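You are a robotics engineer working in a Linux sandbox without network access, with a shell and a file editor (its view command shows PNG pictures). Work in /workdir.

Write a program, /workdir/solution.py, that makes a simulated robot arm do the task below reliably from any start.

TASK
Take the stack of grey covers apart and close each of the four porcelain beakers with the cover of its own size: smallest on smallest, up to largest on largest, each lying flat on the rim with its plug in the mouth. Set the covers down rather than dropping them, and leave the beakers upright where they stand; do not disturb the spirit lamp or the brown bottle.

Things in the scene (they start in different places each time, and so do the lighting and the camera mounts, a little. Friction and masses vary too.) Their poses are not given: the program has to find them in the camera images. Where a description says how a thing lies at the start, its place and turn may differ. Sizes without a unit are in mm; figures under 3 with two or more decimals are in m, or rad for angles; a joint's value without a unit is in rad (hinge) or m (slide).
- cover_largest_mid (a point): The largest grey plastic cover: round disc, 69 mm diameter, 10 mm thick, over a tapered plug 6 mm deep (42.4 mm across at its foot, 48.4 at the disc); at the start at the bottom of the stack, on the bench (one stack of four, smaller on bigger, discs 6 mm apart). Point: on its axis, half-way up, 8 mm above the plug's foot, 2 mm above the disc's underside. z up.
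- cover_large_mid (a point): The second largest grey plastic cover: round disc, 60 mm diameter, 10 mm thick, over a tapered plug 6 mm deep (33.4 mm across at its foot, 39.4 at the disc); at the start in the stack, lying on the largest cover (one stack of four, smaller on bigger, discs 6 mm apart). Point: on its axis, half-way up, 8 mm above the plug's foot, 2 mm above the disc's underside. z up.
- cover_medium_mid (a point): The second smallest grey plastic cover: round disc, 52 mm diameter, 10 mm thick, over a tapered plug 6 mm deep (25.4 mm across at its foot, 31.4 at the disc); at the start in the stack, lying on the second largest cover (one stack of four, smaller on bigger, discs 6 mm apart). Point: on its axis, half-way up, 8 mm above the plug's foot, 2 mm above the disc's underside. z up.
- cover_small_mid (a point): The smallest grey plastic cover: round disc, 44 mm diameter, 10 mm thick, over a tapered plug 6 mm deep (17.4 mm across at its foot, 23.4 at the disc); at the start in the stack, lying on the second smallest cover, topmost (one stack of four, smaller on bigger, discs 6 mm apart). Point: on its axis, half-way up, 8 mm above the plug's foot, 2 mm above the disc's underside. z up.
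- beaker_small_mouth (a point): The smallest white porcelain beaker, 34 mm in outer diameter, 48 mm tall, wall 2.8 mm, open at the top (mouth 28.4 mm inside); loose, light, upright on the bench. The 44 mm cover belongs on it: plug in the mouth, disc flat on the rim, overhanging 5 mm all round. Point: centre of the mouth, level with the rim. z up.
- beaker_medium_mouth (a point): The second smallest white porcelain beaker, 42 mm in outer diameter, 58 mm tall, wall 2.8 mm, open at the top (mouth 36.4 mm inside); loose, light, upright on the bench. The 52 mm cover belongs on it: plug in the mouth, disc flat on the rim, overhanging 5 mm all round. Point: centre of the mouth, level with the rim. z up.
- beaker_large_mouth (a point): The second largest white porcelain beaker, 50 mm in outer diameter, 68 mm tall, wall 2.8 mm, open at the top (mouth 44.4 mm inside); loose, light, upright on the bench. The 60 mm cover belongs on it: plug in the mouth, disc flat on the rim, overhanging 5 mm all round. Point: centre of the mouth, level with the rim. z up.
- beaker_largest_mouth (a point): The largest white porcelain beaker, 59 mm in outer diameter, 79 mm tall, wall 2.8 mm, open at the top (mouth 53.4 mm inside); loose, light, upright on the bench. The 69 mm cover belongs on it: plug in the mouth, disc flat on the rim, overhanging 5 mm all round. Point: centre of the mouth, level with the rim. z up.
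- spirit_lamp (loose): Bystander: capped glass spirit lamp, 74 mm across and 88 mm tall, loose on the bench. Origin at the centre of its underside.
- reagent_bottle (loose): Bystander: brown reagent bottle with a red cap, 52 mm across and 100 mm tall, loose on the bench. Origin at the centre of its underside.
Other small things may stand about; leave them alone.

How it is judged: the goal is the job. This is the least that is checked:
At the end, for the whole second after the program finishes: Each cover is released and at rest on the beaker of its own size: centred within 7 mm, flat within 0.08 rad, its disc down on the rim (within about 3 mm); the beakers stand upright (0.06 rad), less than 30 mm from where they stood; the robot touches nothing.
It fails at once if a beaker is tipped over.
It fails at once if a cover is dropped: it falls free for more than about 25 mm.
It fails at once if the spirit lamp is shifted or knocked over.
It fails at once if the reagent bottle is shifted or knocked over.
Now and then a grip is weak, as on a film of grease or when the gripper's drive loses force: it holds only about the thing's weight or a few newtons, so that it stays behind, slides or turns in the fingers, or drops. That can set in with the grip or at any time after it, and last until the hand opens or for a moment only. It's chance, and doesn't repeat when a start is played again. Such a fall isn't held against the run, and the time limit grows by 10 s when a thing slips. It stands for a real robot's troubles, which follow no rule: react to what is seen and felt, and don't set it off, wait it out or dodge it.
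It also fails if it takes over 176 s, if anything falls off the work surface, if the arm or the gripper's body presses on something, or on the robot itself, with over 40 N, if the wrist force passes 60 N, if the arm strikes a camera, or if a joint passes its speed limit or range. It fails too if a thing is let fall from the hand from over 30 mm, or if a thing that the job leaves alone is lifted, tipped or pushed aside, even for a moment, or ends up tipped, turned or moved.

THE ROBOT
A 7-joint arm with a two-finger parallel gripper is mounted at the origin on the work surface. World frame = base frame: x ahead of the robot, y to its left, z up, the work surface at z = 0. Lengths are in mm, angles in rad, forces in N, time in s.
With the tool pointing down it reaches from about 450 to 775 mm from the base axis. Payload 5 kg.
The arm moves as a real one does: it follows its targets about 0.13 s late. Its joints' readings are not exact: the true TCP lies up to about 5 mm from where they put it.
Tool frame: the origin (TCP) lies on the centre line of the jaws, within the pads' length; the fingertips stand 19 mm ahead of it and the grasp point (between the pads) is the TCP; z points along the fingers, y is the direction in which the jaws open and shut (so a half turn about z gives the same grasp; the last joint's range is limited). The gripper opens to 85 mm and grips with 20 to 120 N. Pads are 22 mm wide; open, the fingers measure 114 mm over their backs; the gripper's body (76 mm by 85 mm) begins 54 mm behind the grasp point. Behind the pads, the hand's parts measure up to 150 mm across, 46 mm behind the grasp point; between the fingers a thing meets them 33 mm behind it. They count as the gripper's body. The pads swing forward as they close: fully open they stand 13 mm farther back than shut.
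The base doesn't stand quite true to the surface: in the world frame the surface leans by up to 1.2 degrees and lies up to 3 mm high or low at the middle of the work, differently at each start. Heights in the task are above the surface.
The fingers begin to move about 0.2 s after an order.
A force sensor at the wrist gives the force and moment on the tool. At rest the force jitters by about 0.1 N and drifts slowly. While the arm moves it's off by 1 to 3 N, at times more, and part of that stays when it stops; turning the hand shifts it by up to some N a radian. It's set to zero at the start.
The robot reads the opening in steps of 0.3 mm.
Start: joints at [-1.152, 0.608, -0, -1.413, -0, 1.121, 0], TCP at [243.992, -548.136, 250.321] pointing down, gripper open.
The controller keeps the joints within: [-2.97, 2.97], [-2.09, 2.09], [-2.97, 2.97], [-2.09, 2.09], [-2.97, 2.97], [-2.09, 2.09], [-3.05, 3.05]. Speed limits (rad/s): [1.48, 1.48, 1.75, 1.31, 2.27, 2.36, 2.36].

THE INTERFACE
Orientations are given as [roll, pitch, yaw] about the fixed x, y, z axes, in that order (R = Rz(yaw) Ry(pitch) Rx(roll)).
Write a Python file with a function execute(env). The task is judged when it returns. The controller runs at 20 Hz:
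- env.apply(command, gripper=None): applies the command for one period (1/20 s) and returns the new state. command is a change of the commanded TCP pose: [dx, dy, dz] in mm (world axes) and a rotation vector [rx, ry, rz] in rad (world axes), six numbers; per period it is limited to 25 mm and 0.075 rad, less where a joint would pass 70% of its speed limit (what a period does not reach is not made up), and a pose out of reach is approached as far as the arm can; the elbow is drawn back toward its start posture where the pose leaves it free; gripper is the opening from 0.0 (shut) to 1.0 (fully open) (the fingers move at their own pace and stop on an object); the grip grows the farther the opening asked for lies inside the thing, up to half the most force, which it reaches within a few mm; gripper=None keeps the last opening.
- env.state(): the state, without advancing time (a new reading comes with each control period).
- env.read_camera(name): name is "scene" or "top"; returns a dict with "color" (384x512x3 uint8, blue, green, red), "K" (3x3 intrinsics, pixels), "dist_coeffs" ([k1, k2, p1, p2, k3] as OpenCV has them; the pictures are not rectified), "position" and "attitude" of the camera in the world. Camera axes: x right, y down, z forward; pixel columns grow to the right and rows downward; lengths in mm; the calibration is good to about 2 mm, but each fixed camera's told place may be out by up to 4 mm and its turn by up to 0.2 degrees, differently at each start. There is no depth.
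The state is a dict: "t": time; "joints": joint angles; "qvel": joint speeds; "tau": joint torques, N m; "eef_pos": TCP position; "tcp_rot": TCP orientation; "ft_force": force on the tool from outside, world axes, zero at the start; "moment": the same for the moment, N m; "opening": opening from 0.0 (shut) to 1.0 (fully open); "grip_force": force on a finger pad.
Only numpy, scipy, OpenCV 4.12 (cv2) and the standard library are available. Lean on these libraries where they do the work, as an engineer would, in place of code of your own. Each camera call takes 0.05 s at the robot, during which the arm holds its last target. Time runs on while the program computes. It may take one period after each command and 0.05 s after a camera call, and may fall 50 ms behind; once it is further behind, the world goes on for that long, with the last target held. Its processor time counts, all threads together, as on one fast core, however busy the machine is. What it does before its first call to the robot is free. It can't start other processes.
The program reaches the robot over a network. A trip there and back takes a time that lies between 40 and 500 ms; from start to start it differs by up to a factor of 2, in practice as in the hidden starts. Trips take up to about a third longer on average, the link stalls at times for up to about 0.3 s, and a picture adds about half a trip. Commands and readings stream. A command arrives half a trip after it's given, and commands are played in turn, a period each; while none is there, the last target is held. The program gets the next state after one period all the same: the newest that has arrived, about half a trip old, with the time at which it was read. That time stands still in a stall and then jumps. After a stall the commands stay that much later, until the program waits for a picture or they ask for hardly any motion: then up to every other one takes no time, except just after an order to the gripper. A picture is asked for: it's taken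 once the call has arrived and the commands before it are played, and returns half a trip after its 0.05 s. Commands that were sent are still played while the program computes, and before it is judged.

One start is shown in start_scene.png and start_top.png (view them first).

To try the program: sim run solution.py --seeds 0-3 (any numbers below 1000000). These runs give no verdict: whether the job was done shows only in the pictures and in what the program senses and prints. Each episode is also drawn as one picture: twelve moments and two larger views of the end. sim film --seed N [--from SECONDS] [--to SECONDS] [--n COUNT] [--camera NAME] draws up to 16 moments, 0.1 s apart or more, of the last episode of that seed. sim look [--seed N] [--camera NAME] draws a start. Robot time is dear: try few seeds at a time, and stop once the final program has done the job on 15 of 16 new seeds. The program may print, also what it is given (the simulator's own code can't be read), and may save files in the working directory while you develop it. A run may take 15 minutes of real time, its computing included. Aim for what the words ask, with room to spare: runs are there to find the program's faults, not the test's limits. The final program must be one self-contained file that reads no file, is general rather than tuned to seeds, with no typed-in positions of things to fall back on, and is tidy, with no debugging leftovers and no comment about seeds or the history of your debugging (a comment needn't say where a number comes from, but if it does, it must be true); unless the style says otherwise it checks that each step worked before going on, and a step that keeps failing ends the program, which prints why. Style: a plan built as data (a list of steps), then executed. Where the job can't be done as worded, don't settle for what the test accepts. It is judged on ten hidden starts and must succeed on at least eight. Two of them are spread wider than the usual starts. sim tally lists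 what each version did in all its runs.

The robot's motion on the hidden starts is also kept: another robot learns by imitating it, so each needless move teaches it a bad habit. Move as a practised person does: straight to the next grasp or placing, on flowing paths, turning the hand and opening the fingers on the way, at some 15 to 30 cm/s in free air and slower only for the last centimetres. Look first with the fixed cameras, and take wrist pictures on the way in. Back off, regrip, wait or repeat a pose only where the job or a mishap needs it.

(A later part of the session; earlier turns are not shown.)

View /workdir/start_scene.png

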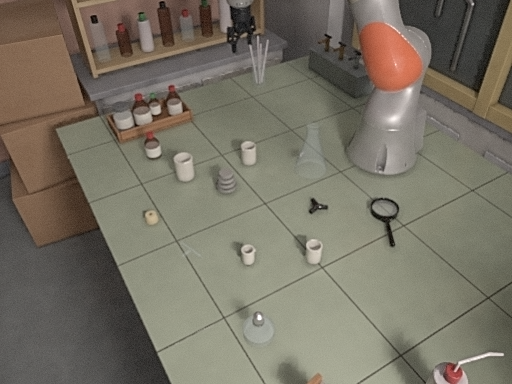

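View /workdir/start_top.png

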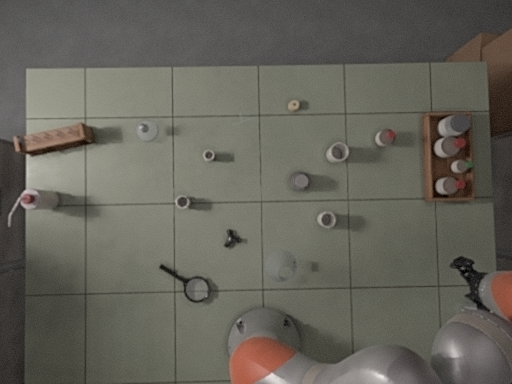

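```bash
cd /workdir; cat > solution.py <<'E'
"""Close four porcelain beakers with the covers from a stack.

The beakers and the stack are found by fitting drawn models to both fixed cameras. A Kalman
filter joins these sightings with what the hand feels, and so learns the errors of the cameras,
the arm and the bench. The job itself is a list of steps; a mishap puts remedies at its head.
Lengths are in mm, angles in rad, forces in N.
"""
from collections import Counter, deque, namedtuple

import cv2
import numpy as np
from scipy import linalg, ndimage
from scipy.optimize import linear_sum_assignment
from scipy.spatial.transform import Rotation

cv2.setNumThreads(0)

# The things, from the smallest to the largest. A cover's place is the centre of its top face.
NAMES = ("small", "medium", "large", "largest")
COVER_D = (44.0, 52.0, 60.0, 69.0)
BEAKER_D = (34.0, 42.0, 50.0, 59.0)
BEAKER_H = (48.0, 58.0, 68.0, 79.0)
DISC, PLUG = 10.0, 6.0
COVER_H = DISC + PLUG
BYSTANDER_H = 105.0
WORK_MIDDLE = np.array([570.0, 0.0])

# The robot.
PERIOD = 0.05
STROKE = 85.0
SHOULDER_Z, UPPER_ARM, FOREARM, WRIST_TO_TCP = 360.0, 420.0, 400.0, 280.0
JOINT_SPEEDS = 0.6 * np.array([1.48, 1.48, 1.31, 2.36, 2.36])  # joints 1, 2, 4, 6 and 7
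WRIST_RANGE = 2.85
INNER_REACH = 455.0

# How the job is done.
SPEED, ACCELERATION, TURN_RATE = 260.0, 750.0, 1.2
CLEARANCE = 18.0      # kept from everything on the way
GRIP_DEPTH = 9.0      # fingertips below a cover's top face
SQUEEZE = 4.0         # opening asked for, inside the cover
FEELER_GAP = 16.0     # opening for touching the top of the stack
HOVER = 20.0          # above its seat, where a held cover is sighted
TOUCH_FORCE = 3.5
MAX_MISHAPS = 5       # per cover

UP = np.array([0.0, 0.0, 1.0])
LEVEL = np.eye(3)


class Failure(Exception):
    """The job cannot go on."""


class Mishap(Exception):
    """A step went wrong; `remedy` names the actions that take the cover on from here."""

    def __init__(self, reason, remedy):
        super().__init__(reason)
        self.remedy = remedy


def turn(rotvec):
    return cv2.Rodrigues(np.asarray(rotvec, float))[0]


def smoothstep(u):
    u = np.clip(u, 0, 1)
    return u * u * (3 - 2 * u)


# ---------------------------------------------------------------------------------- shapes

# A cylinder that hangs from the centre of its top face; hollow ones are beakers.
Drum = namedtuple("Drum", "top radius height hollow frame", defaults=(False, LEVEL))
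Block = namedtuple("Block", "corners")


def beaker_shape(k, mouth):
    return [Drum(mouth, BEAKER_D[k] / 2, BEAKER_H[k], True)]


def cover_shape(k, top, frame=LEVEL):
    """Plug and disc, tilted by `frame` about the middle of the disc."""
    middle, axis, radius = top - DISC / 2 * UP, frame[:, 2], COVER_D[k] / 2
    return [Drum(middle - DISC / 2 * axis, radius - 12, PLUG, False, frame),
            Drum(middle + DISC / 2 * axis, radius, DISC, False, frame)]


def stack_shape(top, first=0):
    """The discs of cover `first` and of all that lie under it."""
    return [Drum(top - (k - first) * COVER_H * UP, COVER_D[k] / 2, DISC) for k in range(3, first - 1, -1)]


def fingertip(opening):
    """How far the fingertips stand ahead of the TCP: the pads swing on a link."""
    return 19.0 - 57.2 + np.sqrt(57.5 ** 2 - (opening / 2 - 5.5) ** 2)


def jaw_block(tcp, yaw, side, half_width, span, heights):
    corners = [(x, side * y, z) for x in (-half_width, half_width) for y in span for z in heights]
    return Block(tcp + np.array(corners) @ turn(yaw * UP).T)


def hand_clearance(poses, opening, held_radius, obstacles):
    """Least gap, for each pose (x, y, z, yaw), between the hand with its load and the drums."""
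    tip = fingertip(opening)
    # Rounded boxes: half length, half width across the jaws, corner radius, underside from the TCP.
    boxes = [(11, opening / 2 + 15, 0, -tip), (18, opening / 2 + 28, 0, 30 - tip),
             (20, 62 + 0.15 * opening, 0, 36), (38, 43, 0, 54)]
    if held_radius:
        boxes.append((0, 0, held_radius, GRIP_DEPTH - tip - COVER_H))
    x, y, z, yaw = np.atleast_2d(poses).T
    gap = np.full(len(x), np.inf)
    for drum in obstacles:
        dx, dy = drum.top[0] - x, drum.top[1] - y
        along, across = np.abs(dx * np.cos(yaw) + dy * np.sin(yaw)), np.abs(dy * np.cos(yaw) - dx * np.sin(yaw))
        for length, width, corner, underside in boxes:
            aside = np.hypot(np.maximum(along - length, 0), np.maximum(across - width, 0)) - corner - drum.radius
            gap = np.minimum(gap, np.maximum(aside, z + underside - drum.top[2]))
    return gap


# ---------------------------------------------------------------------------------- vision

class View:
    """One picture. `foreign` is about 0 on the green bench, lit or shaded, and 1 on grey or white."""

    LIGHT_BLUR, COLOUR_BLUR = 0.8, 1.2

    def __init__(self, name, shot, error):
        self.name, self.error = name, error
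        self.K = np.asarray(shot["K"], float)
        self.distortion = np.asarray(shot["dist_coeffs"], float)
        self.told_eye = np.asarray(shot["position"], float)
        self.told_axes = Rotation.from_euler("xyz", shot["attitude"]).as_matrix()
        blue, green, red = cv2.split(shot["color"].astype(np.float32))
        self.light = 0.114 * blue + 0.587 * green + 0.299 * red
        soft = cv2.GaussianBlur(self.light, (0, 0), self.COLOUR_BLUR)
        tint = green - (red + blue) / 2
        work = np.mgrid[350:800:20, -400:400:20, 0:1].reshape(3, -1).T
        bench_tint = np.median(self.sample(tint / (soft + 1), work))
        self.ungreen = (soft * bench_tint - tint) / 0.085
        self.foreign = cv2.GaussianBlur(self.ungreen / (soft + 3), (0, 0), 0.6)

    def mount(self, error=None):
        """Place, axes and zoom of the camera, given the error (shift, turn, zoom) of what it told."""
        error = self.error if error is None else error
        return self.told_eye + error[:3], turn(error[3:6]) @ self.told_axes, 1 + error[6]

    def project(self, points, error=None):
        eye, axes, zoom = self.mount(error)
        local = (np.reshape(points, (-1, 3)) - eye) @ axes * [zoom, zoom, 1]
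        return cv2.projectPoints(local, np.zeros(3), np.zeros(3), self.K, self.distortion)[0][:, 0]

    def rays(self, pixels):
        _, axes, zoom = self.mount()
        flat = cv2.undistortPoints(np.asarray(pixels, float).reshape(-1, 1, 2), self.K, self.distortion)[:, 0]
        return np.c_[flat / zoom, np.ones(len(flat))] @ axes.T

    def at_height(self, pixels, z):
        eye, rays = self.mount()[0], self.rays(pixels)
        return eye + rays * (z - eye[2]) / rays[:, 2:]

    def sample(self, image, points):
        return ndimage.map_coordinates(image, self.project(points).T[::-1], order=1, mode="nearest")

    def shows(self, point):
        pixel = self.project(point)[0]
        return bool(np.all((pixel > 12) & (pixel < np.array(self.light.shape[::-1]) - 12)))

    def pixel_steps(self, point):
        """The two moves of a point that shift its image by one column and by one row."""
        eye, axes, _ = self.mount()
        return axes[:, :2].T * ((point - eye) @ axes[:, 2]) / self.K[0, 0]


class Patch:
    """The part of a picture around some drums, in which solids can be drawn as the camera would."""

    FINE = 2

    def __init__(self, view, drums, margin):
        self.view, self.eye = view, view.mount()[0]
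        corners = [d.top + (x * d.radius, y * d.radius, -z * d.height) for d in drums for z in (0, 1)
                   for x, y in [(np.cos(a), np.sin(a)) for a in np.arange(12) * np.pi / 6]]
        pixels, size = view.project(corners), np.array(view.light.shape[::-1])
        low = np.clip(np.floor(pixels.min(0) - margin), 0, size - 6).astype(int)
        high = np.clip(np.ceil(pixels.max(0) + margin + 1), low + 6, size).astype(int)
        self.window = np.s_[low[1]:high[1], low[0]:high[0]]
        self.size = tuple((high - low)[::-1])
        self.coarse = [np.arange(a, b) for a, b in zip(low, high)]
        self.fine = [a - 0.5 + (np.arange((b - a) * self.FINE) + 0.5) / self.FINE for a, b in zip(low, high)]
        self.pixels = np.stack(np.meshgrid(*self.fine), -1).reshape(-1, 2).astype(np.float32)
        self.rays = view.rays(self.pixels).T.astype(np.float32)
        self.ray_pitch = float(np.linalg.norm(view.pixel_steps(drums[-1].top)[0])) / self.FINE
        self.sharp = [1.3 * a - 0.3 * b for a, b in zip(self.kernel(view.LIGHT_BLUR), self.kernel(1.4))]
        self.soft = self.kernel(np.hypot(view.LIGHT_BLUR, view.COLOUR_BLUR))

    def kernel(self, sigma):
        weights = [np.exp(-0.5 * ((c[:, None] - f) / sigma) ** 2) for c, f in zip(self.coarse, self.fine)]
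        return [(w / w.sum(1, keepdims=True)).astype(np.float32) for w in weights]

    def blur(self, layers, kernel):
        images = kernel[1] @ np.reshape(layers, (-1, len(self.fine[1]), len(self.fine[0]))) @ kernel[0].T
        return images.reshape(len(images), -1)

    def drum_faces(self, drum):
        """Each face's share of the rays, with the patterns that its shading is made of."""
        def within(radius, spot):
            return np.clip(0.5 + (radius - np.hypot(*spot)) / self.ray_pitch, 0, 1)

        def outline(radius, depth):
            return within(radius, top + slope * np.clip(nearest, 0, depth))

        eye = ((self.eye - drum.top) @ drum.frame).astype(np.float32)
        rays = drum.frame.T.astype(np.float32) @ self.rays
        slope = rays[:2] / -rays[2]
        top = eye[:2, None] + eye[2] * slope
        steepness = (slope ** 2).sum(0) + 1e-9
        nearest = -(top * slope).sum(0) / steepness
        radius = float(drum.radius)
        x, y = top / radius
        s = (x * slope[1] - y * slope[0]) / np.sqrt(steepness)
        if not drum.hollow:
            face = within(radius, top)
            return [(face, (x, y)), (np.maximum(outline(radius, drum.height) - face, 0), (s, s * s))]
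        lip, bore, heel = radius + 0.6, radius - 3.4, 5.0
        face, hole = within(lip, top), within(bore, top)
        body = np.maximum(outline(radius, drum.height - heel), outline(radius - heel, drum.height))
        floor = hole * within(bore, top + slope * (drum.height - 3))
        down = np.clip(nearest / drum.height, -1, 2)
        return [(face - hole, (x, y)), (hole - floor, (x, y, x * y, x * x, y * y)), (floor, ()),
                (np.maximum(body - face, 0), (s, s * s, s ** 3, down))]

    def block_faces(self, block):
        hull = cv2.convexHull(self.view.project(block.corners).astype(np.float32))[:, 0]
        edges = np.roll(hull, -1, 0) - hull
        normals = edges[:, ::-1] * np.float32([1, -1]) / np.linalg.norm(edges, axis=1, keepdims=True)
        outside = (normals @ self.pixels.T - (normals * hull).sum(1, keepdims=True)).max(0)
        return [(np.clip(0.5 - outside * self.FINE, 0, 1), ())]

    def draw(self, solids):
        """Layers for each solid in sight (the last hides the others), and what is left uncovered."""
        groups, free = [], np.ones(len(self.pixels), np.float32)
        for solid in reversed(solids):
            faces = self.drum_faces(solid) if isinstance(solid, Drum) else self.block_faces(solid)
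            covered = sum(share for share, _ in faces)
            if covered.any():
                groups.append(np.array([share * free * shade for share, shades in faces
                                        for shade in (1, *shades)], np.float32))
                free = free * (1 - covered)
        return groups, free

    def uncovered(self, solids):
        return self.blur(self.draw(solids)[1], self.soft).reshape(self.size)

    def nearby(self, drums):
        """Those of the drums that may reach into the patch."""
        middle = self.pixels.mean(0)
        return [d for d in drums
                if np.linalg.norm(self.view.project(d.top - d.height / 2 * UP)[0] - middle) < 30 + max(self.size) * 0.7]


def match_outline(view, shape, point, reach, others=()):
    """Shift the point until the outline of shape(point) lies best on what is not bench.

    Returns the shifted point and the mismatch, 0 at best.
    """
    patch = Patch(view, shape(point), 3)
    outline = (1 - patch.uncovered(shape(point))).astype(np.float32)
    use = (patch.uncovered(patch.nearby(others)) > 0.9) | (outline > 0.8)
    rows, columns = patch.window
    seen = np.pad(view.foreign, reach)[rows.start:rows.stop + 2 * reach, columns.start:columns.stop + 2 * reach]
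    score = cv2.matchTemplate(seen.astype(np.float32), outline, cv2.TM_CCOEFF_NORMED, mask=use.astype(np.uint8))
    score = np.nan_to_num(score, posinf=0, neginf=0)
    row, column = np.unravel_index(score.argmax(), score.shape)
    return point + np.array([column - reach, row - reach]) @ view.pixel_steps(point), 1 - score.max()


class Likeness:
    """Compares drawn solids with a patch of a picture. Shading and background are fitted freely."""

    def __init__(self, view, drums, others=(), hidden_by=(), margin=4):
        self.patch = patch = Patch(view, drums, margin)
        self.light = view.light[patch.window].ravel()
        self.ungreen = view.ungreen[patch.window].ravel()

        def distance(drum):
            return np.linalg.norm(drum.top - patch.eye)

        others = sorted(patch.nearby(others), key=distance, reverse=True)
        in_front = [d for d in others if distance(d) < distance(drums[-1])]
        self.backdrop, self.open = patch.draw(others[:len(others) - len(in_front)])
        self.use = (patch.uncovered(in_front + list(hidden_by)).ravel() > 0.9) * 1.0
        # Porcelain mirrors the bench, so its colour says little.
        porcelain = 1 - patch.uncovered([d for d in others + drums if d.hollow]).ravel()
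        if not drums[-1].hollow:
            porcelain *= patch.uncovered(drums).ravel()
        self.noise = np.array([np.full_like(porcelain, 4), 10 + 30 * np.minimum(4 * porcelain, 1)])
        knots = [np.linspace(c[0], c[-1], len(c) // 5 + 2) for c in patch.coarse]
        hats = [np.maximum(0, 1 - np.abs(c - k[:, None]) / (k[1] - k[0])) for c, k in zip(patch.coarse, knots)]
        self.ground = np.kron(hats[1], hats[0])

    def residual(self, solids, weight):
        def explain(image, basis, w):
            weighted = basis * w
            amounts = linalg.solve(weighted @ basis.T + 0.02 * np.eye(len(basis)), weighted @ image,
                                   assume_a="pos", check_finite=False)
            return amounts, image - amounts @ basis

        patch = self.patch
        groups, free = patch.draw(solids)
        groups += [group * free for group in self.backdrop]
        basis = np.vstack([patch.blur(g, patch.sharp) for g in groups]
                          + [self.ground * patch.blur(free * self.open, patch.sharp)])
        amounts, light_left = explain(self.light, basis, weight[0])
        parts = np.split(amounts.astype(np.float32), np.cumsum([len(g) for g in groups]))
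        basis = np.vstack([patch.blur(a @ g, patch.soft) for a, g in zip(parts, groups)] + [np.ones(len(self.light))])
        return np.array([light_left, explain(self.ungreen, basis, weight[1])[1]]) / self.noise

    def misfit(self, solids):
        residual = self.residual(solids, np.array([self.use, self.use]))
        return (self.use * np.log1p((residual / 2) ** 2)).sum() / max(self.use.sum(), 1)

    def refine(self, solids_at, starts):
        """Robust Gauss-Newton fit of solids_at(parameters), from the best of the starts."""
        best = min(starts, key=lambda p: self.misfit(solids_at(p))) if len(starts) > 1 else starts[0]
        params, weight, unit = np.array(best, float), np.array([self.use, self.use]), np.eye(len(best))
        for _ in range(8):
            residual = self.residual(solids_at(params), weight)
            slopes = np.array([(self.residual(solids_at(params + 0.05 * e), weight) - residual).ravel() / 0.05
                               for e in unit])
            weighted = slopes * weight.ravel()
            step = np.clip(-np.linalg.solve(weighted @ slopes.T + unit, weighted @ residual.ravel()), -1, 1)
            params += step
            weight = self.use / (1 + (residual / 2) ** 2)
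            if np.abs(step[:2]).max() < 0.04:
                break
        return params


def locate(view, shape, point, others=()):
    """Pixel of the point at which shape(point) fits the picture best."""
    steps = view.pixel_steps(point)
    shift = Likeness(view, shape(point), others).refine(lambda p: shape(point + p @ steps), [(0, 0)])
    return view.project(point + shift @ steps)[0]


def find_blobs(top):
    """Everything that stands within reach in the top view, as rough drums, and whether it is coloured."""
    depth = cv2.distanceTransform((top.foreign > 0.4).astype(np.uint8), cv2.DIST_L2, 5)
    soft = cv2.GaussianBlur(depth, (0, 0), 1)
    coloured = ndimage.maximum_filter(top.foreign, 9) > 3
    blobs = []
    for row, column in zip(*np.nonzero((soft == ndimage.maximum_filter(soft, 9)) & (depth > 2) & (depth < 16))):
        middle = top.at_height([column, row], 35)[0]
        if middle[0] > 150 and 330 < np.hypot(*middle[:2]) < 900:
            radius = depth[row, column] * np.linalg.norm(top.pixel_steps(middle)[0])
            height = min(2.7 * radius, 80.0)
            blobs.append((Drum(np.r_[middle[:2], height], radius, height), coloured[row, column]))
    return blobs


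def identify(top, scene, kinds):
    """Give each kind (name, shape, height, height of its bulk) the blob that suits it in both views.

    Returns each kind's top as the two views place it, and the other blobs as obstacles.
    """
    blobs = find_blobs(top)
    if len(blobs) < len(kinds):
        raise Failure("the top camera shows too few things on the bench")
    cost, places = np.full((len(kinds), len(blobs)), 9.0), {}
    for j, (blob, coloured) in enumerate(blobs):
        if coloured:
            continue
        pixel = top.project(np.r_[blob.top[:2], 35])
        neighbours = [other for other, _ in blobs if other is not blob]
        for i, (_, shape, height, bulk) in enumerate(kinds):
            above, top_cost = match_outline(top, shape, top.at_height(pixel, bulk)[0] + (height - bulk) * UP, 2)
            aslant, scene_cost = above, 0.15
            if scene.shows(above):
                aslant, scene_cost = match_outline(scene, shape, above, 7, neighbours)
            cost[i, j], places[i, j] = top_cost + scene_cost, (above, aslant)
    chosen = linear_sum_assignment(cost)[1]
    for i, j in enumerate(chosen):
        if cost[i, j] > 0.45:
            raise Failure(f"the {kinds[i][0]} is not to be seen")
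    rest = [Drum(np.r_[b.top[:2], BYSTANDER_H], b.radius + 8, BYSTANDER_H)
            for j, (b, _) in enumerate(blobs) if j not in chosen]
    return [places[i, j] for i, j in enumerate(chosen)], rest


def silhouettes(view, drums):
    """Mask of the pixels that the drums cover, with a little margin."""
    mask = np.zeros(view.light.shape, bool)
    for drum in drums:
        patch = Patch(view, [drum], 4)
        mask[patch.window] |= patch.uncovered([drum]) < 0.75
    return mask


def disc_points(radius):
    """Points spread evenly over a level disc."""
    n = np.arange(40)
    return np.sqrt((n + 0.5) / 40)[:, None] * radius * np.c_[np.cos(2.4 * n), np.sin(2.4 * n), 0 * n]


# ------------------------------------------------------------------------------ estimation

def arm_angles(tcp):
    """Azimuth and the leans of upper arm and forearm from the vertical, for the tool pointing down."""
    x, y, z = np.transpose(tcp)
    out, up = np.hypot(x, y), z + WRIST_TO_TCP - SHOULDER_Z
    elbow = np.arccos(np.clip((out ** 2 + up ** 2 - UPPER_ARM ** 2 - FOREARM ** 2) / (2 * UPPER_ARM * FOREARM), -1, 1))
    upper = np.arctan2(out, up) - np.arctan2(FOREARM * np.sin(elbow), UPPER_ARM + FOREARM * np.cos(elbow))
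    return np.arctan2(y, x), upper, upper + elbow


def arm_error_map(tcp):
    """Maps the arm's errors (six joint offsets and a shift) to the error of the TCP at this place."""
    azimuth, upper, fore = arm_angles(tcp)
    out, side = turn(azimuth * UP).T[:2]
    upper, fore = (np.sin(lean) * out + np.cos(lean) * UP for lean in (upper, fore))
    shoulder = SHOULDER_Z * UP
    elbow = shoulder + UPPER_ARM * upper
    pivots = np.array([shoulder, shoulder, shoulder, elbow, elbow, elbow + FOREARM * fore])
    return np.c_[np.cross([UP, side, upper, side, fore, side], tcp - pivots).T, np.eye(3)]


def bench_z(s, point):
    return s["bench"][0] + s["bench"][1:] @ (point[:2] - WORK_MIDDLE)


def bench_normal(s):
    return np.r_[-s["bench"][1:], 1.0]


def mouth(s, k):
    return np.r_[s["beaker", k], bench_z(s, s["beaker", k]) + BEAKER_H[k]]


class Belief:
    """Extended Kalman filter over named parts of the world; `now` holds their best values."""

    def __init__(self):
        camera = [2.5] * 3 + [0.002] * 3 + [0.002]
        spreads = {"top": camera, "scene": camera, "arm": [0.002] * 6 + [1.2, 1.2, 1.5],
                   "bench": [2.0, 0.011, 0.011], "grip": [1.0] * 3}
        for k in range(4):
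            spreads["beaker", k], spreads["cover", k] = [1.0] * 2, [1.0] * 3
        ends = np.cumsum([len(v) for v in spreads.values()])
        self.slots = {name: slice(end - len(v), end) for (name, v), end in zip(spreads.items(), ends)}
        self.mean = np.zeros(ends[-1])
        self.cov = np.diag(np.concatenate(list(spreads.values())) ** 2)
        self.now = self.parts(self.mean)

    def parts(self, vector):
        return {name: vector[slot] for name, slot in self.slots.items()}

    def linearise(self, function):
        moved = self.mean.copy()
        parts, value, slopes = self.parts(moved), np.atleast_1d(function(self.now)).copy(), []
        for i in range(len(moved)):
            moved[i] += 1e-4
            slopes.append((function(parts) - value) / 1e-4)
            moved[i] = self.mean[i]
        return value, np.array(slopes).T

    def spread(self, function):
        slopes = self.linearise(function)[1]
        return np.sqrt(np.diag(slopes @ self.cov @ slopes.T))

    def assign(self, name, function, noise):
        """Replace a part by function(parts), give or take the noise."""
        slot = self.slots[name]
        value, slopes = self.linearise(function)
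        change = np.eye(len(self.mean))
        change[slot] = slopes
        self.mean[slot] = value
        self.cov = change @ self.cov @ change.T
        self.cov[slot, slot] += np.diag(np.broadcast_to(noise, value.shape) ** 2.0)

    def loosen(self, name, noise):
        self.assign(name, lambda s: s[name], noise)

    def observe(self, function, seen, noise, gate=np.inf):
        """Learn that function(parts) is `seen`, unless that lies more than `gate` deviations off."""
        value, slopes = self.linearise(function)
        surprise = seen - value
        inverse = np.linalg.inv(slopes @ self.cov @ slopes.T + noise ** 2 * np.eye(len(value)))
        if surprise @ inverse @ surprise > gate ** 2:
            return False
        gain = self.cov @ slopes.T @ inverse
        self.mean += gain @ surprise
        self.cov -= gain @ slopes @ self.cov
        self.cov = (self.cov + self.cov.T) / 2
        return True

    def sight(self, view, place, pixel, noise=0.25, gate=np.inf):
        return self.observe(lambda s: view.project(place(s), s[view.name])[0], pixel, noise, gate)

    def reading_for(self, tcp):
        """What the robot reads when its TCP truly is at this place."""
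        return tcp - arm_error_map(tcp) @ self.now["arm"]


# ---------------------------------------------------------------------------------- motion

def arch(start, goal, rise, drop, height):
    """Poses (x, y, z, yaw) that go straight up by `rise`, over at `height`, and straight down by `drop`."""
    def bend(a, corner, b):
        return (1 - u) ** 2 * a + 2 * u * (1 - u) * corner + u ** 2 * b

    u = np.linspace(0, 1, 40)[:, None]
    span = max(np.linalg.norm(goal[:2] - start[:2]), 1e-3)
    first, last = np.array([0, start[2]]), np.array([span, goal[2]])
    leave, arrive = first + (0, rise), last + (0, drop)
    sweep = min(span / 5, 25)
    corner1 = np.array([0, max(height, leave[1] + (sweep if rise else 0))])
    corner2 = np.array([span, max(height, arrive[1] + (sweep if drop else 0))])
    inset = (corner2 - corner1) * min(0.5, 90 / span)
    pieces = [first + u * (leave - first), bend(leave, corner1, corner1 + inset),
              corner1 + inset + u * (corner2 - corner1 - 2 * inset),
              bend(corner2 - inset, corner2, arrive), arrive + u * (last - arrive)]
    share, z = np.vstack(pieces).T / [[span], [1]]
    ground = start[:2] + share[:, None] * (goal[:2] - start[:2])
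    # Bow outward where the straight line would pass too near the base.
    radius, bow = np.linalg.norm(ground, axis=1), 4 * share * (1 - share)
    lack = np.maximum(min(INNER_REACH, radius[0], radius[-1]) - radius, 0)
    ground *= (1 + bow * (lack / np.maximum(bow, 0.05)).max() / radius)[:, None]
    return np.c_[ground, z, start[3] + smoothstep(share) * (goal[3] - start[3])]


def glide(start, goal):
    """A short move up or down that has made its sideways correction before the last part."""
    u = np.linspace(0, 1, 40)[:, None]
    path = start + smoothstep(u / 0.75) * (goal - start)
    path[:, 2] = start[2] + u[:, 0] * (goal[2] - start[2])
    return path


def timed(path):
    """One pose per period along the path, within the limits of speed and gentle at both ends."""
    length = np.r_[0, np.cumsum(np.linalg.norm(np.diff(path, axis=0) * [1, 1, 1, 50], axis=1))]
    if length[-1] < 0.05:
        return path[-1:]
    along = np.linspace(0, length[-1], int(length[-1] / 1.5) + 8)
    step = along[1]
    path = np.column_stack([np.interp(along, length, column) for column in path.T])
    azimuth, upper, fore = arm_angles(path[:, :3])
    angles = np.c_[azimuth, upper, fore - upper, fore, azimuth - path[:, 3], path[:, 3]]
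    effort = (np.abs(np.gradient(angles, step, axis=0)) / np.r_[JOINT_SPEEDS, TURN_RATE]).max(1)
    bending = np.linalg.norm(np.gradient(np.gradient(path[:, :3], step, axis=0), step, axis=0), axis=1)
    speed = np.minimum.reduce([1 / np.maximum(effort, 1 / SPEED), np.sqrt(ACCELERATION / (bending + 1e-9)),
                               40 + 8 * along, 20 + 7 * along[::-1]])
    speed[[0, -1]] = 8
    for order in (speed, speed[::-1]):
        for i in range(1, len(order)):
            order[i] = min(order[i], np.sqrt(order[i - 1] ** 2 + 2 * ACCELERATION * step))
    times = np.r_[0, np.cumsum(2 * step / (speed[1:] + speed[:-1]))]
    ticks = np.arange(0, times[-1] + 2 * PERIOD, PERIOD)
    poses = np.column_stack([np.interp(ticks, times, column) for column in path.T])
    return ndimage.uniform_filter1d(poses, 3, axis=0, mode="nearest")


class Arm:
    """Keeps the commanded pose (x, y, z, yaw) of a tool that always points down."""

    def __init__(self, env):
        self.env, self.state = env, env.state()
        self.pose = np.r_[self.state["eef_pos"], self.state["tcp_rot"][2]]
        self.asked = STROKE

    @property
    def tcp(self):
        return np.array(self.state["eef_pos"], float)

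    @property
    def opening(self):
        return self.state["opening"] * STROKE

    @property
    def empty(self):
        """Whether the fingers have got to the opening asked for with nothing between them."""
        return self.state["grip_force"] < 1.0 and self.opening < self.asked + 1.0

    def ask_opening(self, opening):
        self.asked = float(min(opening, STROKE))

    def step(self, pose):
        dx, dy, dz, dyaw = pose - self.pose
        self.state = self.env.apply([dx, dy, dz, 0.0, 0.0, dyaw], self.asked / STROKE)
        self.pose = np.array(pose, float)

    def wait_until(self, condition, seconds):
        for _ in range(int(seconds / PERIOD)):
            if condition():
                return True
            self.step(self.pose)
        return condition()

    def follow(self, path, opening_on_the_way=None, stop_if=lambda: False):
        """Go along the path. Returns False if `stop_if` made it brake before the end."""
        poses, start = timed(path), self.pose
        for i, pose in enumerate(poses):
            if opening_on_the_way and np.linalg.norm(pose[:3] - start[:3]) > 25:
                self.ask_opening(opening_on_the_way)
            self.step(pose)
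            if stop_if():
                for ahead in np.cumsum(np.linspace(0.85, 0.1, 6)):
                    self.step(np.array([np.interp(i + ahead, np.arange(len(poses)), column) for column in poses.T]))
                return False
        return True

    def confirm_pose(self):
        """Make sure that the arm has got to its commanded pose; if it stays short, take that as the pose."""
        if not self.wait_until(lambda: np.linalg.norm(self.tcp - self.pose[:3]) < 1.0, 1.5):
            short = np.linalg.norm(self.tcp - self.pose[:3])
            if short > 15:
                raise Failure(f"the arm stays {short:.0f} mm short of its goal")
            self.pose[:3] = self.tcp

    def feel_down(self, expected, lowest):
        """Creep down until something is touched, and rest on it. Returns whether that happened.

        The arm is stiff and its readings are late, so the command never leads them by much.
        """
        forces = deque([self.state["ft_force"][2]], maxlen=10)
        for _ in range(int(20 / PERIOD)):
            z = self.tcp[2]
            forces.append(self.state["ft_force"][2])
            if forces[-1] - min(forces) > TOUCH_FORCE and z - self.pose[2] < 2.5:
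                self.step(np.r_[self.pose[:2], z, self.pose[3]])
                return True
            if z < lowest + 0.2:
                return False
            lead = np.clip(1.0 + 0.2 * (z - expected - 2), 1.0, 1.5)
            down = np.clip(min(lead - (z - self.pose[2]), self.pose[2] - lowest), 0, lead / 5)
            self.step(self.pose - (0, 0, down, 0))
        raise Failure("the arm does not follow on the way down")


# ------------------------------------------------------------------------------------- job

TRANSFER = ("pick", "carry", "align", "seat", "release")
Step = namedtuple("Step", "action cover", defaults=(None,))


class Job:
    """What is known of the scene, and the actions that the plan is made of."""

    def __init__(self, env):
        self.arm, self.belief = Arm(env), Belief()
        self.now = self.belief.now
        self.home = self.arm.pose.copy()
        self.bystanders, self.clutter = [], {}
        self.scene_eye = None
        self.held = None
        self.closed = set()
        self.place_yaw = None

    # -- what is where

    def look(self, camera):
        shot = self.arm.env.read_camera(camera)
        self.arm.state = self.arm.env.state()
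        return View(camera, shot, self.now[camera])

    def things(self, but_cover=None, but_beaker=None):
        """The beakers and the covers that are not in the hand, as drums."""
        drums = [d for k in range(4) if k != but_beaker for d in beaker_shape(k, mouth(self.now, k))]
        return drums + [cover_shape(k, self.now["cover", k].copy())[-1]
                        for k in range(4) if k not in (but_cover, self.held)]

    def obstacles(self, around=()):
        """All that stands on the bench, apart from what stands at the given points."""
        return [d for d in self.things() + self.bystanders
                if all(np.linalg.norm(d.top[:2] - point[:2]) > 20 for point in around)]

    def true_tcp(self):
        """The TCP's present place, as a function of the unknown parts."""
        tcp = self.arm.tcp
        errors = arm_error_map(tcp)
        return lambda s: tcp + errors @ s["arm"]

    def held_top(self):
        """The held cover's present place, as a function of the unknown parts."""
        tcp, axes = self.true_tcp(), turn(self.arm.pose[3] * UP)
        return lambda s: tcp(s) + axes @ s["grip"]

    def seat_of(self, k):
        return mouth(self.now, k) + DISC * UP

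    def grasp_pose(self, k, top, yaw):
        return np.r_[self.belief.reading_for(top + (fingertip(COVER_D[k]) - GRIP_DEPTH) * UP), yaw]

    def carrying_pose(self, top, yaw):
        return np.r_[self.belief.reading_for(top - turn(yaw * UP) @ self.now["grip"]), yaw]

    def approach_opening(self, k):
        """Wider while the hand's place beside the cover is less sure."""
        tcp = self.true_tcp()
        doubt = self.belief.spread(lambda s: (s["cover", k] - tcp(s))[:2]).max()
        return min(COVER_D[k] + 12 + 4 * doubt, STROKE)

    # -- planning the hand's turn and way

    def yaw_costs(self, k, top, opening, yaws):
        """Cost of each yaw at a cover's place: room for the hand, and the range of the last joint."""
        poses = np.tile(self.grasp_pose(k, top, 0), (len(yaws), 1))
        poses[:, 3] = yaws
        gap = hand_clearance(poses, opening, 0, self.obstacles([top]))
        allowed = (gap > 2) & (np.abs(yaws - np.arctan2(top[1], top[0])) < WRIST_RANGE)
        return np.where(allowed, (np.maximum(CLEARANCE - gap, 0) / 6) ** 2, np.inf)

    def choose_yaws(self, k, opening):
        """Yaws for picking and placing: little turning, and the fingers out of the scene camera's way."""
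        yaws = self.arm.pose[3] + np.arange(-72, 73) * np.pi / 36
        seat = self.seat_of(k)
        sight = seat - self.scene_eye
        askew = np.sin(yaws - np.arctan2(sight[1], sight[0]))
        pick = self.yaw_costs(k, self.now["cover", k], opening, yaws) + 0.25 * np.abs(yaws - self.arm.pose[3])
        place = self.yaw_costs(k, seat, COVER_D[k] + 12, yaws) + 2 * askew ** 2 + 4 * askew ** 4
        cost = pick[:, None] + place + 0.6 * np.abs(yaws[:, None] - yaws)
        if not np.isfinite(cost.min()):
            raise Failure(f"there is no room for the hand at the {NAMES[k]} cover or its beaker")
        i, j = np.unravel_index(cost.argmin(), cost.shape)
        return yaws[i], yaws[j]

    def way_to(self, goal, opening, drop):
        """The lowest arch to the goal that keeps clear of everything."""
        start = self.arm.pose
        radius = 0 if self.held is None else COVER_D[self.held] / 2
        width = max(opening, self.arm.asked)
        under = hand_clearance(start, width, radius, self.obstacles())[0]
        rise = np.clip(CLEARANCE - 4 - under, 0, CLEARANCE + 4)
        if rise == 0 and start[2] < 60:
            rise = 10
        obstacles = self.obstacles([start, goal])
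        wanted = min(CLEARANCE, hand_clearance([start, goal], width, radius, obstacles).min() - 1)
        for height in np.arange(min(start[2], goal[2]), 200, 8):
            path = arch(start, goal, rise, drop, height)
            if hand_clearance(path, width, radius, obstacles).min() >= wanted:
                return path
        return arch(start, goal, max(rise, 150 - start[2]), max(drop, 150 - goal[2]), 170)

    # -- sighting a cover in or under the hand

    def sight_cover(self, view, k, place, reach):
        """Fit cover and pads near place(parts). Returns its pixel, or None if hidden, and whether it tilts."""
        top, tcp = place(self.now), self.true_tcp()(self.now)
        yaw, gap = self.arm.pose[3], self.arm.opening / 2
        tip, steps = fingertip(2 * gap), view.pixel_steps(top)
        jaw_axis = turn(yaw * UP)[:, 1]
        facing = (self.scene_eye - tcp) @ jaw_axis
        near = 1 if facing > 0 else -1

        def solids(params, frame=LEVEL):
            shift = np.asarray(params[:2]) @ steps
            far_pad, near_pad = (jaw_block(tcp + shift + 3 * params[2] * UP, yaw, side, 11, (gap, gap + 8), (-tip, 38 - tip))
                                 for side in (-near, near))
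            return [far_pad] + cover_shape(k, top + shift, frame) + [near_pad]

        links = [jaw_block(tcp, yaw, side, 14, span, (low - tip, 75 - tip)) for side in (-1, 1)
                 for span, low in (((gap + 2, gap + 16), 28), ((gap + 14, gap + 38), 42))]
        likeness = Likeness(view, cover_shape(k, top), self.things(but_cover=k), links, 4 + max(reach))
        face = np.rint(view.project(top + disc_points(COVER_D[k] / 2))).astype(int)
        seen = np.zeros(view.light.shape)
        seen[likeness.patch.window] = likeness.use.reshape(likeness.patch.size)
        if not view.shows(top) or view.sample(seen, top + disc_points(COVER_D[k] / 2)).mean() < 0.5:
            return None, False
        across = min(np.arange(-reach[0], reach[0] + 1), key=lambda u: likeness.misfit(solids((u, 0, 0))))
        params = likeness.refine(solids, [(across, v, 0) for v in np.arange(-reach[1], reach[1] + 1, 1.5)])
        level = likeness.misfit(solids(params))
        tilts = [likeness.misfit(solids(params, turn(angle * jaw_axis))) for angle in (-0.6, -0.3, 0.3, 0.6)]
        return view.project(top + params[:2] @ steps)[0], min(tilts) < 0.9 * level

    # -- the actions

    def survey(self, _):
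        """Find the beakers and the stack with both cameras."""
        views = self.look("top"), self.look("scene")
        self.scene_eye = views[1].told_eye
        kinds = [(f"{NAMES[k]} beaker", lambda p, k=k: beaker_shape(k, p), BEAKER_H[k], BEAKER_H[k] / 2)
                 for k in range(4)] + [("stack of covers", stack_shape, 4 * COVER_H, 20)]
        places, self.bystanders = identify(*views, kinds)
        sightings = []
        for v, view in enumerate(views):
            shapes = [kind[1](place[v]) for kind, place in zip(kinds, places)]
            self.clutter[view.name] = (view.foreign > 0.4) & ~silhouettes(view, sum(shapes, []))
            sightings += [(view, i, locate(view, kinds[i][1], places[i][v], sum(shapes[:i] + shapes[i + 1:], [])))
                          for i in range(5) if view.shows(places[i][v])]
        for k in range(4):
            self.belief.assign(("beaker", k), lambda s: places[k][0][:2], 30)
        self.belief.assign(("cover", 0), lambda s: places[4][0], 30)
        self.belief.observe(lambda s: s["cover", 0][2] - bench_z(s, s["cover", 0]), 4 * COVER_H, 0.3)
        for view, i, pixel in sightings:
            self.belief.sight(view, lambda s: mouth(s, i) if i < 4 else s["cover", 0], pixel, gate=5)
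        for k in range(1, 4):
            self.belief.assign(("cover", k), lambda s: s["cover", k - 1] - COVER_H * bench_normal(s), (0.5, 0.5, 0.1))

    def feel_stack(self, _):
        """Touch the top of the stack: its height is less sure than a disc is thick."""
        opening = self.approach_opening(0)
        yaw = self.choose_yaws(0, opening)[0]
        touch = np.r_[self.belief.reading_for(self.now["cover", 0] + fingertip(FEELER_GAP) * UP), yaw]
        self.arm.follow(self.way_to(touch + (0, 0, 8, 0), FEELER_GAP, 15), FEELER_GAP)
        if not self.arm.feel_down(touch[2], touch[2] - 14):
            raise Failure("the fingers find no stack where the cameras see it")
        tcp, tip = self.true_tcp(), fingertip(self.arm.opening)
        self.belief.observe(lambda s: tcp(s)[2] - s["cover", 0][2], tip, 0.3)
        self.arm.ask_opening(opening)
        self.arm.step(self.arm.pose + (0, 0, 0.6, 0))
        if not self.arm.wait_until(lambda: self.arm.opening > COVER_D[0], 2.5):
            raise Failure("the gripper does not open")

    def pick(self, k):
        arm, opening = self.arm, self.approach_opening(k)
        yaw, self.place_yaw = self.choose_yaws(k, opening)
        goal = self.grasp_pose(k, self.now["cover", k], yaw)
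        if np.linalg.norm(goal[:2] - arm.pose[:2]) < 5 and abs(yaw - arm.pose[3]) < 0.2 and arm.asked > opening - 4:
            arm.follow(glide(arm.pose, goal))
        else:
            arm.follow(self.way_to(goal, opening, GRIP_DEPTH + 8), opening)
        arm.ask_opening(COVER_D[k] - SQUEEZE)
        gripped = arm.wait_until(lambda: arm.state["grip_force"] > 12 or arm.empty, 1.6)
        arm.confirm_pose()
        if not gripped or arm.empty or abs(arm.opening - COVER_D[k]) > 4:
            raise Mishap("the fingers have no proper hold of it", ("let_go", "look_again") + TRANSFER)
        tcp, axes = self.true_tcp(), turn(arm.pose[3] * UP)
        self.belief.assign("grip", lambda s: (s["cover", k] - tcp(s)) @ axes * (1, 0, 1), (0.4, 0.3, 0.4))
        self.belief.assign(("cover", k), self.held_top(), 0)
        self.held = k

    def require_hold(self):
        if self.arm.empty:
            raise Mishap("it has slipped from the fingers", ("let_go", "look_again") + TRANSFER)

    def carry(self, k):
        goal = self.carrying_pose(self.seat_of(k) + HOVER * UP, self.place_yaw)
        self.arm.follow(self.way_to(goal, COVER_D[k], 4), stop_if=lambda: self.arm.empty)
        self.require_hold()

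    def align(self, k):
        """See how the cover hangs over its beaker."""
        view = self.look("scene")
        self.arm.confirm_pose()
        self.require_hold()
        place = self.held_top()
        doubt = self.belief.spread(lambda s: view.project(place(s), s["scene"])[0])
        pixel, tilted = self.sight_cover(view, k, place, (int(np.clip(2.5 * doubt[0], 1, 4)), 3))
        if tilted:
            raise Mishap("it has turned in the fingers", ("set_down", "let_go", "look_again") + TRANSFER)
        if pixel is not None and not self.belief.sight(view, place, pixel, 0.3, gate=4):
            self.belief.loosen("grip", (3, 0.5, 4))
            self.belief.sight(view, place, pixel, 0.3)

    def seat(self, k):
        """Lower the plug into the mouth until the disc is felt on the rim."""
        arm, place = self.arm, self.held_top()
        doubt = self.belief.spread(lambda s: (place(s) - mouth(s, k))[2])[0]
        goal = self.carrying_pose(self.seat_of(k), arm.pose[3])
        arm.follow(glide(arm.pose, goal + (0, 0, max(PLUG + 0.5, 3 * doubt), 0)))
        touched = arm.feel_down(goal[2], goal[2] - 3 - doubt)
        self.require_hold()
        place = self.held_top()
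        if touched and arm.tcp[2] - goal[2] > 3 + doubt:
            arm.follow(glide(arm.pose, goal + (0, 0, HOVER, 0)))
            self.belief.loosen("grip", (2, 1, 2))
            raise Mishap("it has landed on the rim", TRANSFER[2:])
        if touched:
            self.belief.observe(lambda s: (place(s) - mouth(s, k))[2], DISC, 0.5, gate=3.5)

    def let_go(self, k):
        arm = self.arm
        if self.held is not None and not arm.empty:
            self.belief.assign(("cover", k), self.held_top(), 0.5)
        self.held = None
        arm.ask_opening(COVER_D[k] + 12)
        if not arm.wait_until(lambda: arm.opening > COVER_D[k] + 3, 2.5):
            raise Failure("the gripper does not open")

    def release(self, k):
        """Open the fingers and see that the cover lies on its beaker."""
        self.let_go(k)
        view = self.look("scene")
        pixel, tilted = self.sight_cover(view, k, lambda s: s["cover", k], (1, 1.5))
        if pixel is not None:
            off = np.linalg.norm((pixel - view.project(self.seat_of(k))[0]) @ view.pixel_steps(self.seat_of(k)))
            if tilted or off > 5:
                raise Mishap("it does not lie flat on the rim", ("search",) + TRANSFER)
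        self.closed.add(k)

    def withdraw(self, _):
        self.arm.follow(glide(self.arm.pose, self.arm.pose + (0, 0, 60, 0)))
        self.arm.confirm_pose()


def execute(env):
    job = Job(env)
    plan = [Step("survey"), Step("feel_stack")]
    plan += [Step(action, k) for k in range(4) for action in TRANSFER]
    plan += [Step("withdraw")]
    mishaps = Counter()
    while plan:
        step = plan.pop(0)
        if step.cover in job.closed:
            continue
        try:
            getattr(job, step.action)(step.cover)
        except Mishap as mishap:
            print(f"{step.action}, {NAMES[step.cover]} cover: {mishap}")
            mishaps[step.cover] += 1
            if mishaps[step.cover] > MAX_MISHAPS:
                print("Stopped: this cover keeps going wrong.")
                return
            plan = [Step(action, step.cover) for action in mishap.remedy] + [s for s in plan if s.cover != step.cover]
        except Failure as failure:
            print(f"Stopped at {step.action}: {failure}.")
            return
    print("All four beakers are closed.")
E
cat > devtail.py <<'E'

# ---- development harness (appended to a copy of the solution)
import pickle, time, os, copy, traceback
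np.set_printoptions(precision=2, suppress=True, linewidth=200)
REC={'log':[],'pics':[],'sight':[]}; TAG=['']
class Spy:
    def __init__(s,e): s.e=e
    def state(s): return s.e.state()
    def apply(s,c,g=None):
        st=s.e.apply(c,g); REC['log'].append((TAG[0],np.array(c),g,st)); return st
    def read_camera(s,n):
        c=s.e.read_camera(n); REC['pics'].append((TAG[0],n,c,s.e.state())); return c
def wrap(name):
    f=getattr(Job,name)
    def g(self,k):
        TAG[0]=f'{name}{k}'; REC['job']=self; n=len(REC['log']); t=self.arm.state['t']; c=time.process_time()
        try: return f(self,k)
        finally:
            L=REC['log'][n:]
            fz=max([np.linalg.norm(l[3]['ft_force']) for l in L]+[0])
            x=''
            if name=='pick': x=f"grip {self.now['grip']} open {self.arm.opening:.1f} F {self.arm.state['grip_force']:.0f} yaw {self.arm.pose[3]:.2f}>{self.place_yaw}"
            if name=='align': x=f"grip {self.now['grip']} off {self.held_top()(self.now)-self.seat_of(k)} F {self.arm.state['grip_force']:.0f}"
            if name=='survey': x=str([mouth(self.now,i).round(0) for i in range(4)])+str(self.now['cover',0])+str([(b.top[:2].round(),round(b.radius)) for b in self.bystanders])
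            if name not in('carry','let_go') or fz>8: print(f'{t:5.1f} {TAG[0]:12s} {self.arm.state["t"]-t:.1f}s cpu {time.process_time()-c:.2f} F{fz:.0f} {x}')
    setattr(Job,name,g)
for n in 'survey feel_stack pick carry align seat release withdraw look_again search set_down'.split():
    if hasattr(Job,n): wrap(n)
_obs=Belief.observe
def obs(self,f,seen,noise,gate=np.inf):
    v=np.atleast_1d(f(self.now)).copy(); sp=self.spread(f); r=_obs(self,f,seen,noise,gate)
    if not TAG[0].startswith('survey') or not r: print('       obs',TAG[0],seen-v,'+-',sp,'' if r else 'GATED')
    return r
Belief.observe=obs
_sc=Job.sight_cover
def sc(self,view,k,place,reach):
    REC['sight'].append(dict(tag=TAG[0],pic=len(REC['pics'])-1,k=k,top=np.array(place(self.now)),reach=reach,mean=self.belief.mean.copy(),state=self.arm.state,pose=self.arm.pose.copy(),held=self.held,eye=self.scene_eye))
    r=_sc(self,view,k,place,reach)
    if TAG[0].startswith('release') or r[0] is None: print('       rel',None if r[0] is None else r[0]-view.project(self.seat_of(k))[0],r[1:])
    return r
Job.sight_cover=sc
_ex=execute
def execute(env):
    try: _ex(Spy(env))
    finally:
        j=REC.pop('job'); i=int(abs(REC['pics'][0][2]['position'][0])*1000)
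        pickle.dump(REC,open(f'runs/{i}.pkl','wb')); print('saved',i)
E
mkdir -p runs; cat > dev.sh <<'E'
cat solution.py devtail.py $2 > dev.py; sim run dev.py --seeds $1
E
sh dev.sh 3
```

```text
seed 3: ran (37.55 s, 0.79 s of it while the program computed)
  peaks (forces smoothed over 0.04 s; joint_speed as a share of its limit): {'wrist_N': 27.65, 'joint_speed': 0.59}
  printed:
      0.0 surveyNone   0.4s cpu 0.47 F0 [array([555.,  58.,  48.]), array([536., 220.,  59.]), array([ 507., -241.,   66.]), array([634., -73.,  79.])][463.66 -78.45  62.66][(array([ 714., -433.]), 36), (array([694., 371.]), 18), (array([357., 100.]), 17), (array([ 353., -813.]), 39), (array([ 301., -811.]), 38), (array([ 297., -811.]), 38), (array([ 270., -664.]), 21)]
           obs feel_stackNone [1.15] +- [2.8] 
      0.4 feel_stackNone 6.7s cpu 0.12 F22 
      7.1 pick0        1.0s cpu 0.02 F22 grip [ 0.   0.  -7.9] open 42.3 F 37 yaw -2.02>-2.024670101504974
      8.1 carry0       1.4s cpu 0.03 F18 
           obs align0 [-0.36  0.2 ] +- [1.08 0.29] 
      9.6 align0       0.3s cpu 0.06 F0 grip [-0.44  0.01 -7.94] off [ 0.95 -0.31 20.08] F 57
           obs seat0 [-1.79] +- [0.98] 
      9.9 seat0        2.0s cpu 0.04 F9 
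           rel [-0.22  0.07] (np.False_,)
     11.9 release0     0.7s cpu 0.05 F21 
     12.6 pick1        2.2s cpu 0.04 F24 grip [ 0.01 -0.   -6.79] open 49.4 F 58 yaw -2.11>-2.1119365641046906
     14.8 carry1       2.0s cpu 0.04 F22 
           obs align1 [-0.78 -0.17] +- [0.43 0.38] 
     16.8 align1       0.5s cpu 0.07 F0 grip [-0.78  0.09 -6.77] off [ 0.97 -1.01 20.25] F 60
           obs seat1 [0.43] +- [1.07] 
     17.2 seat1        2.8s cpu 0.05 F10 
           rel [-0.04  0.4 ] (np.False_,)
     20.1 release1     0.7s cpu 0.06 F22 
     20.8 pick2        2.7s cpu 0.05 F33 grip [ 0.01 -0.   -5.1 ] open 57.3 F 57 yaw -2.02>-2.024670101504975
     23.5 carry2       1.5s cpu 0.03 F27 
           obs align2 [0.18 0.01] +- [0.41 0.31] 
     25.0 align2       0.3s cpu 0.05 F0 grip [-0.15 -0.02 -5.11] off [-0.4   0.24 20.25] F 62
           obs seat2 [-1.72] +- [0.8] 
     25.3 seat2        2.1s cpu 0.03 F12 
           rel [0.17 0.02] (np.False_,)
     27.3 release2     0.7s cpu 0.07 F22 
     28.0 pick3        2.2s cpu 0.05 F23 grip [ 0.   -0.   -2.73] open 66.2 F 61 yaw -2.02>-2.024670101504974
     30.2 carry3       1.5s cpu 0.03 F22 
           obs align3 [ 0.21 -0.05] +- [0.24 0.28] 
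     31.7 align3       0.3s cpu 0.07 F0 grip [ 0.09 -0.04 -2.72] off [-0.34  0.02 20.18] F 65
           obs seat3 [-1.09] +- [0.9] 
     32.0 seat3        2.3s cpu 0.03 F5 
           rel [0.12 0.08] (np.False_,)
     34.4 release3     0.8s cpu 0.05 F15 
     35.1 withdrawNone 1.0s cpu 0.02 F2 
    All four beakers are closed.
    saved 407490
seed 3 drawn, picture: /workdir/pics/film_11_3.png
1 run
```

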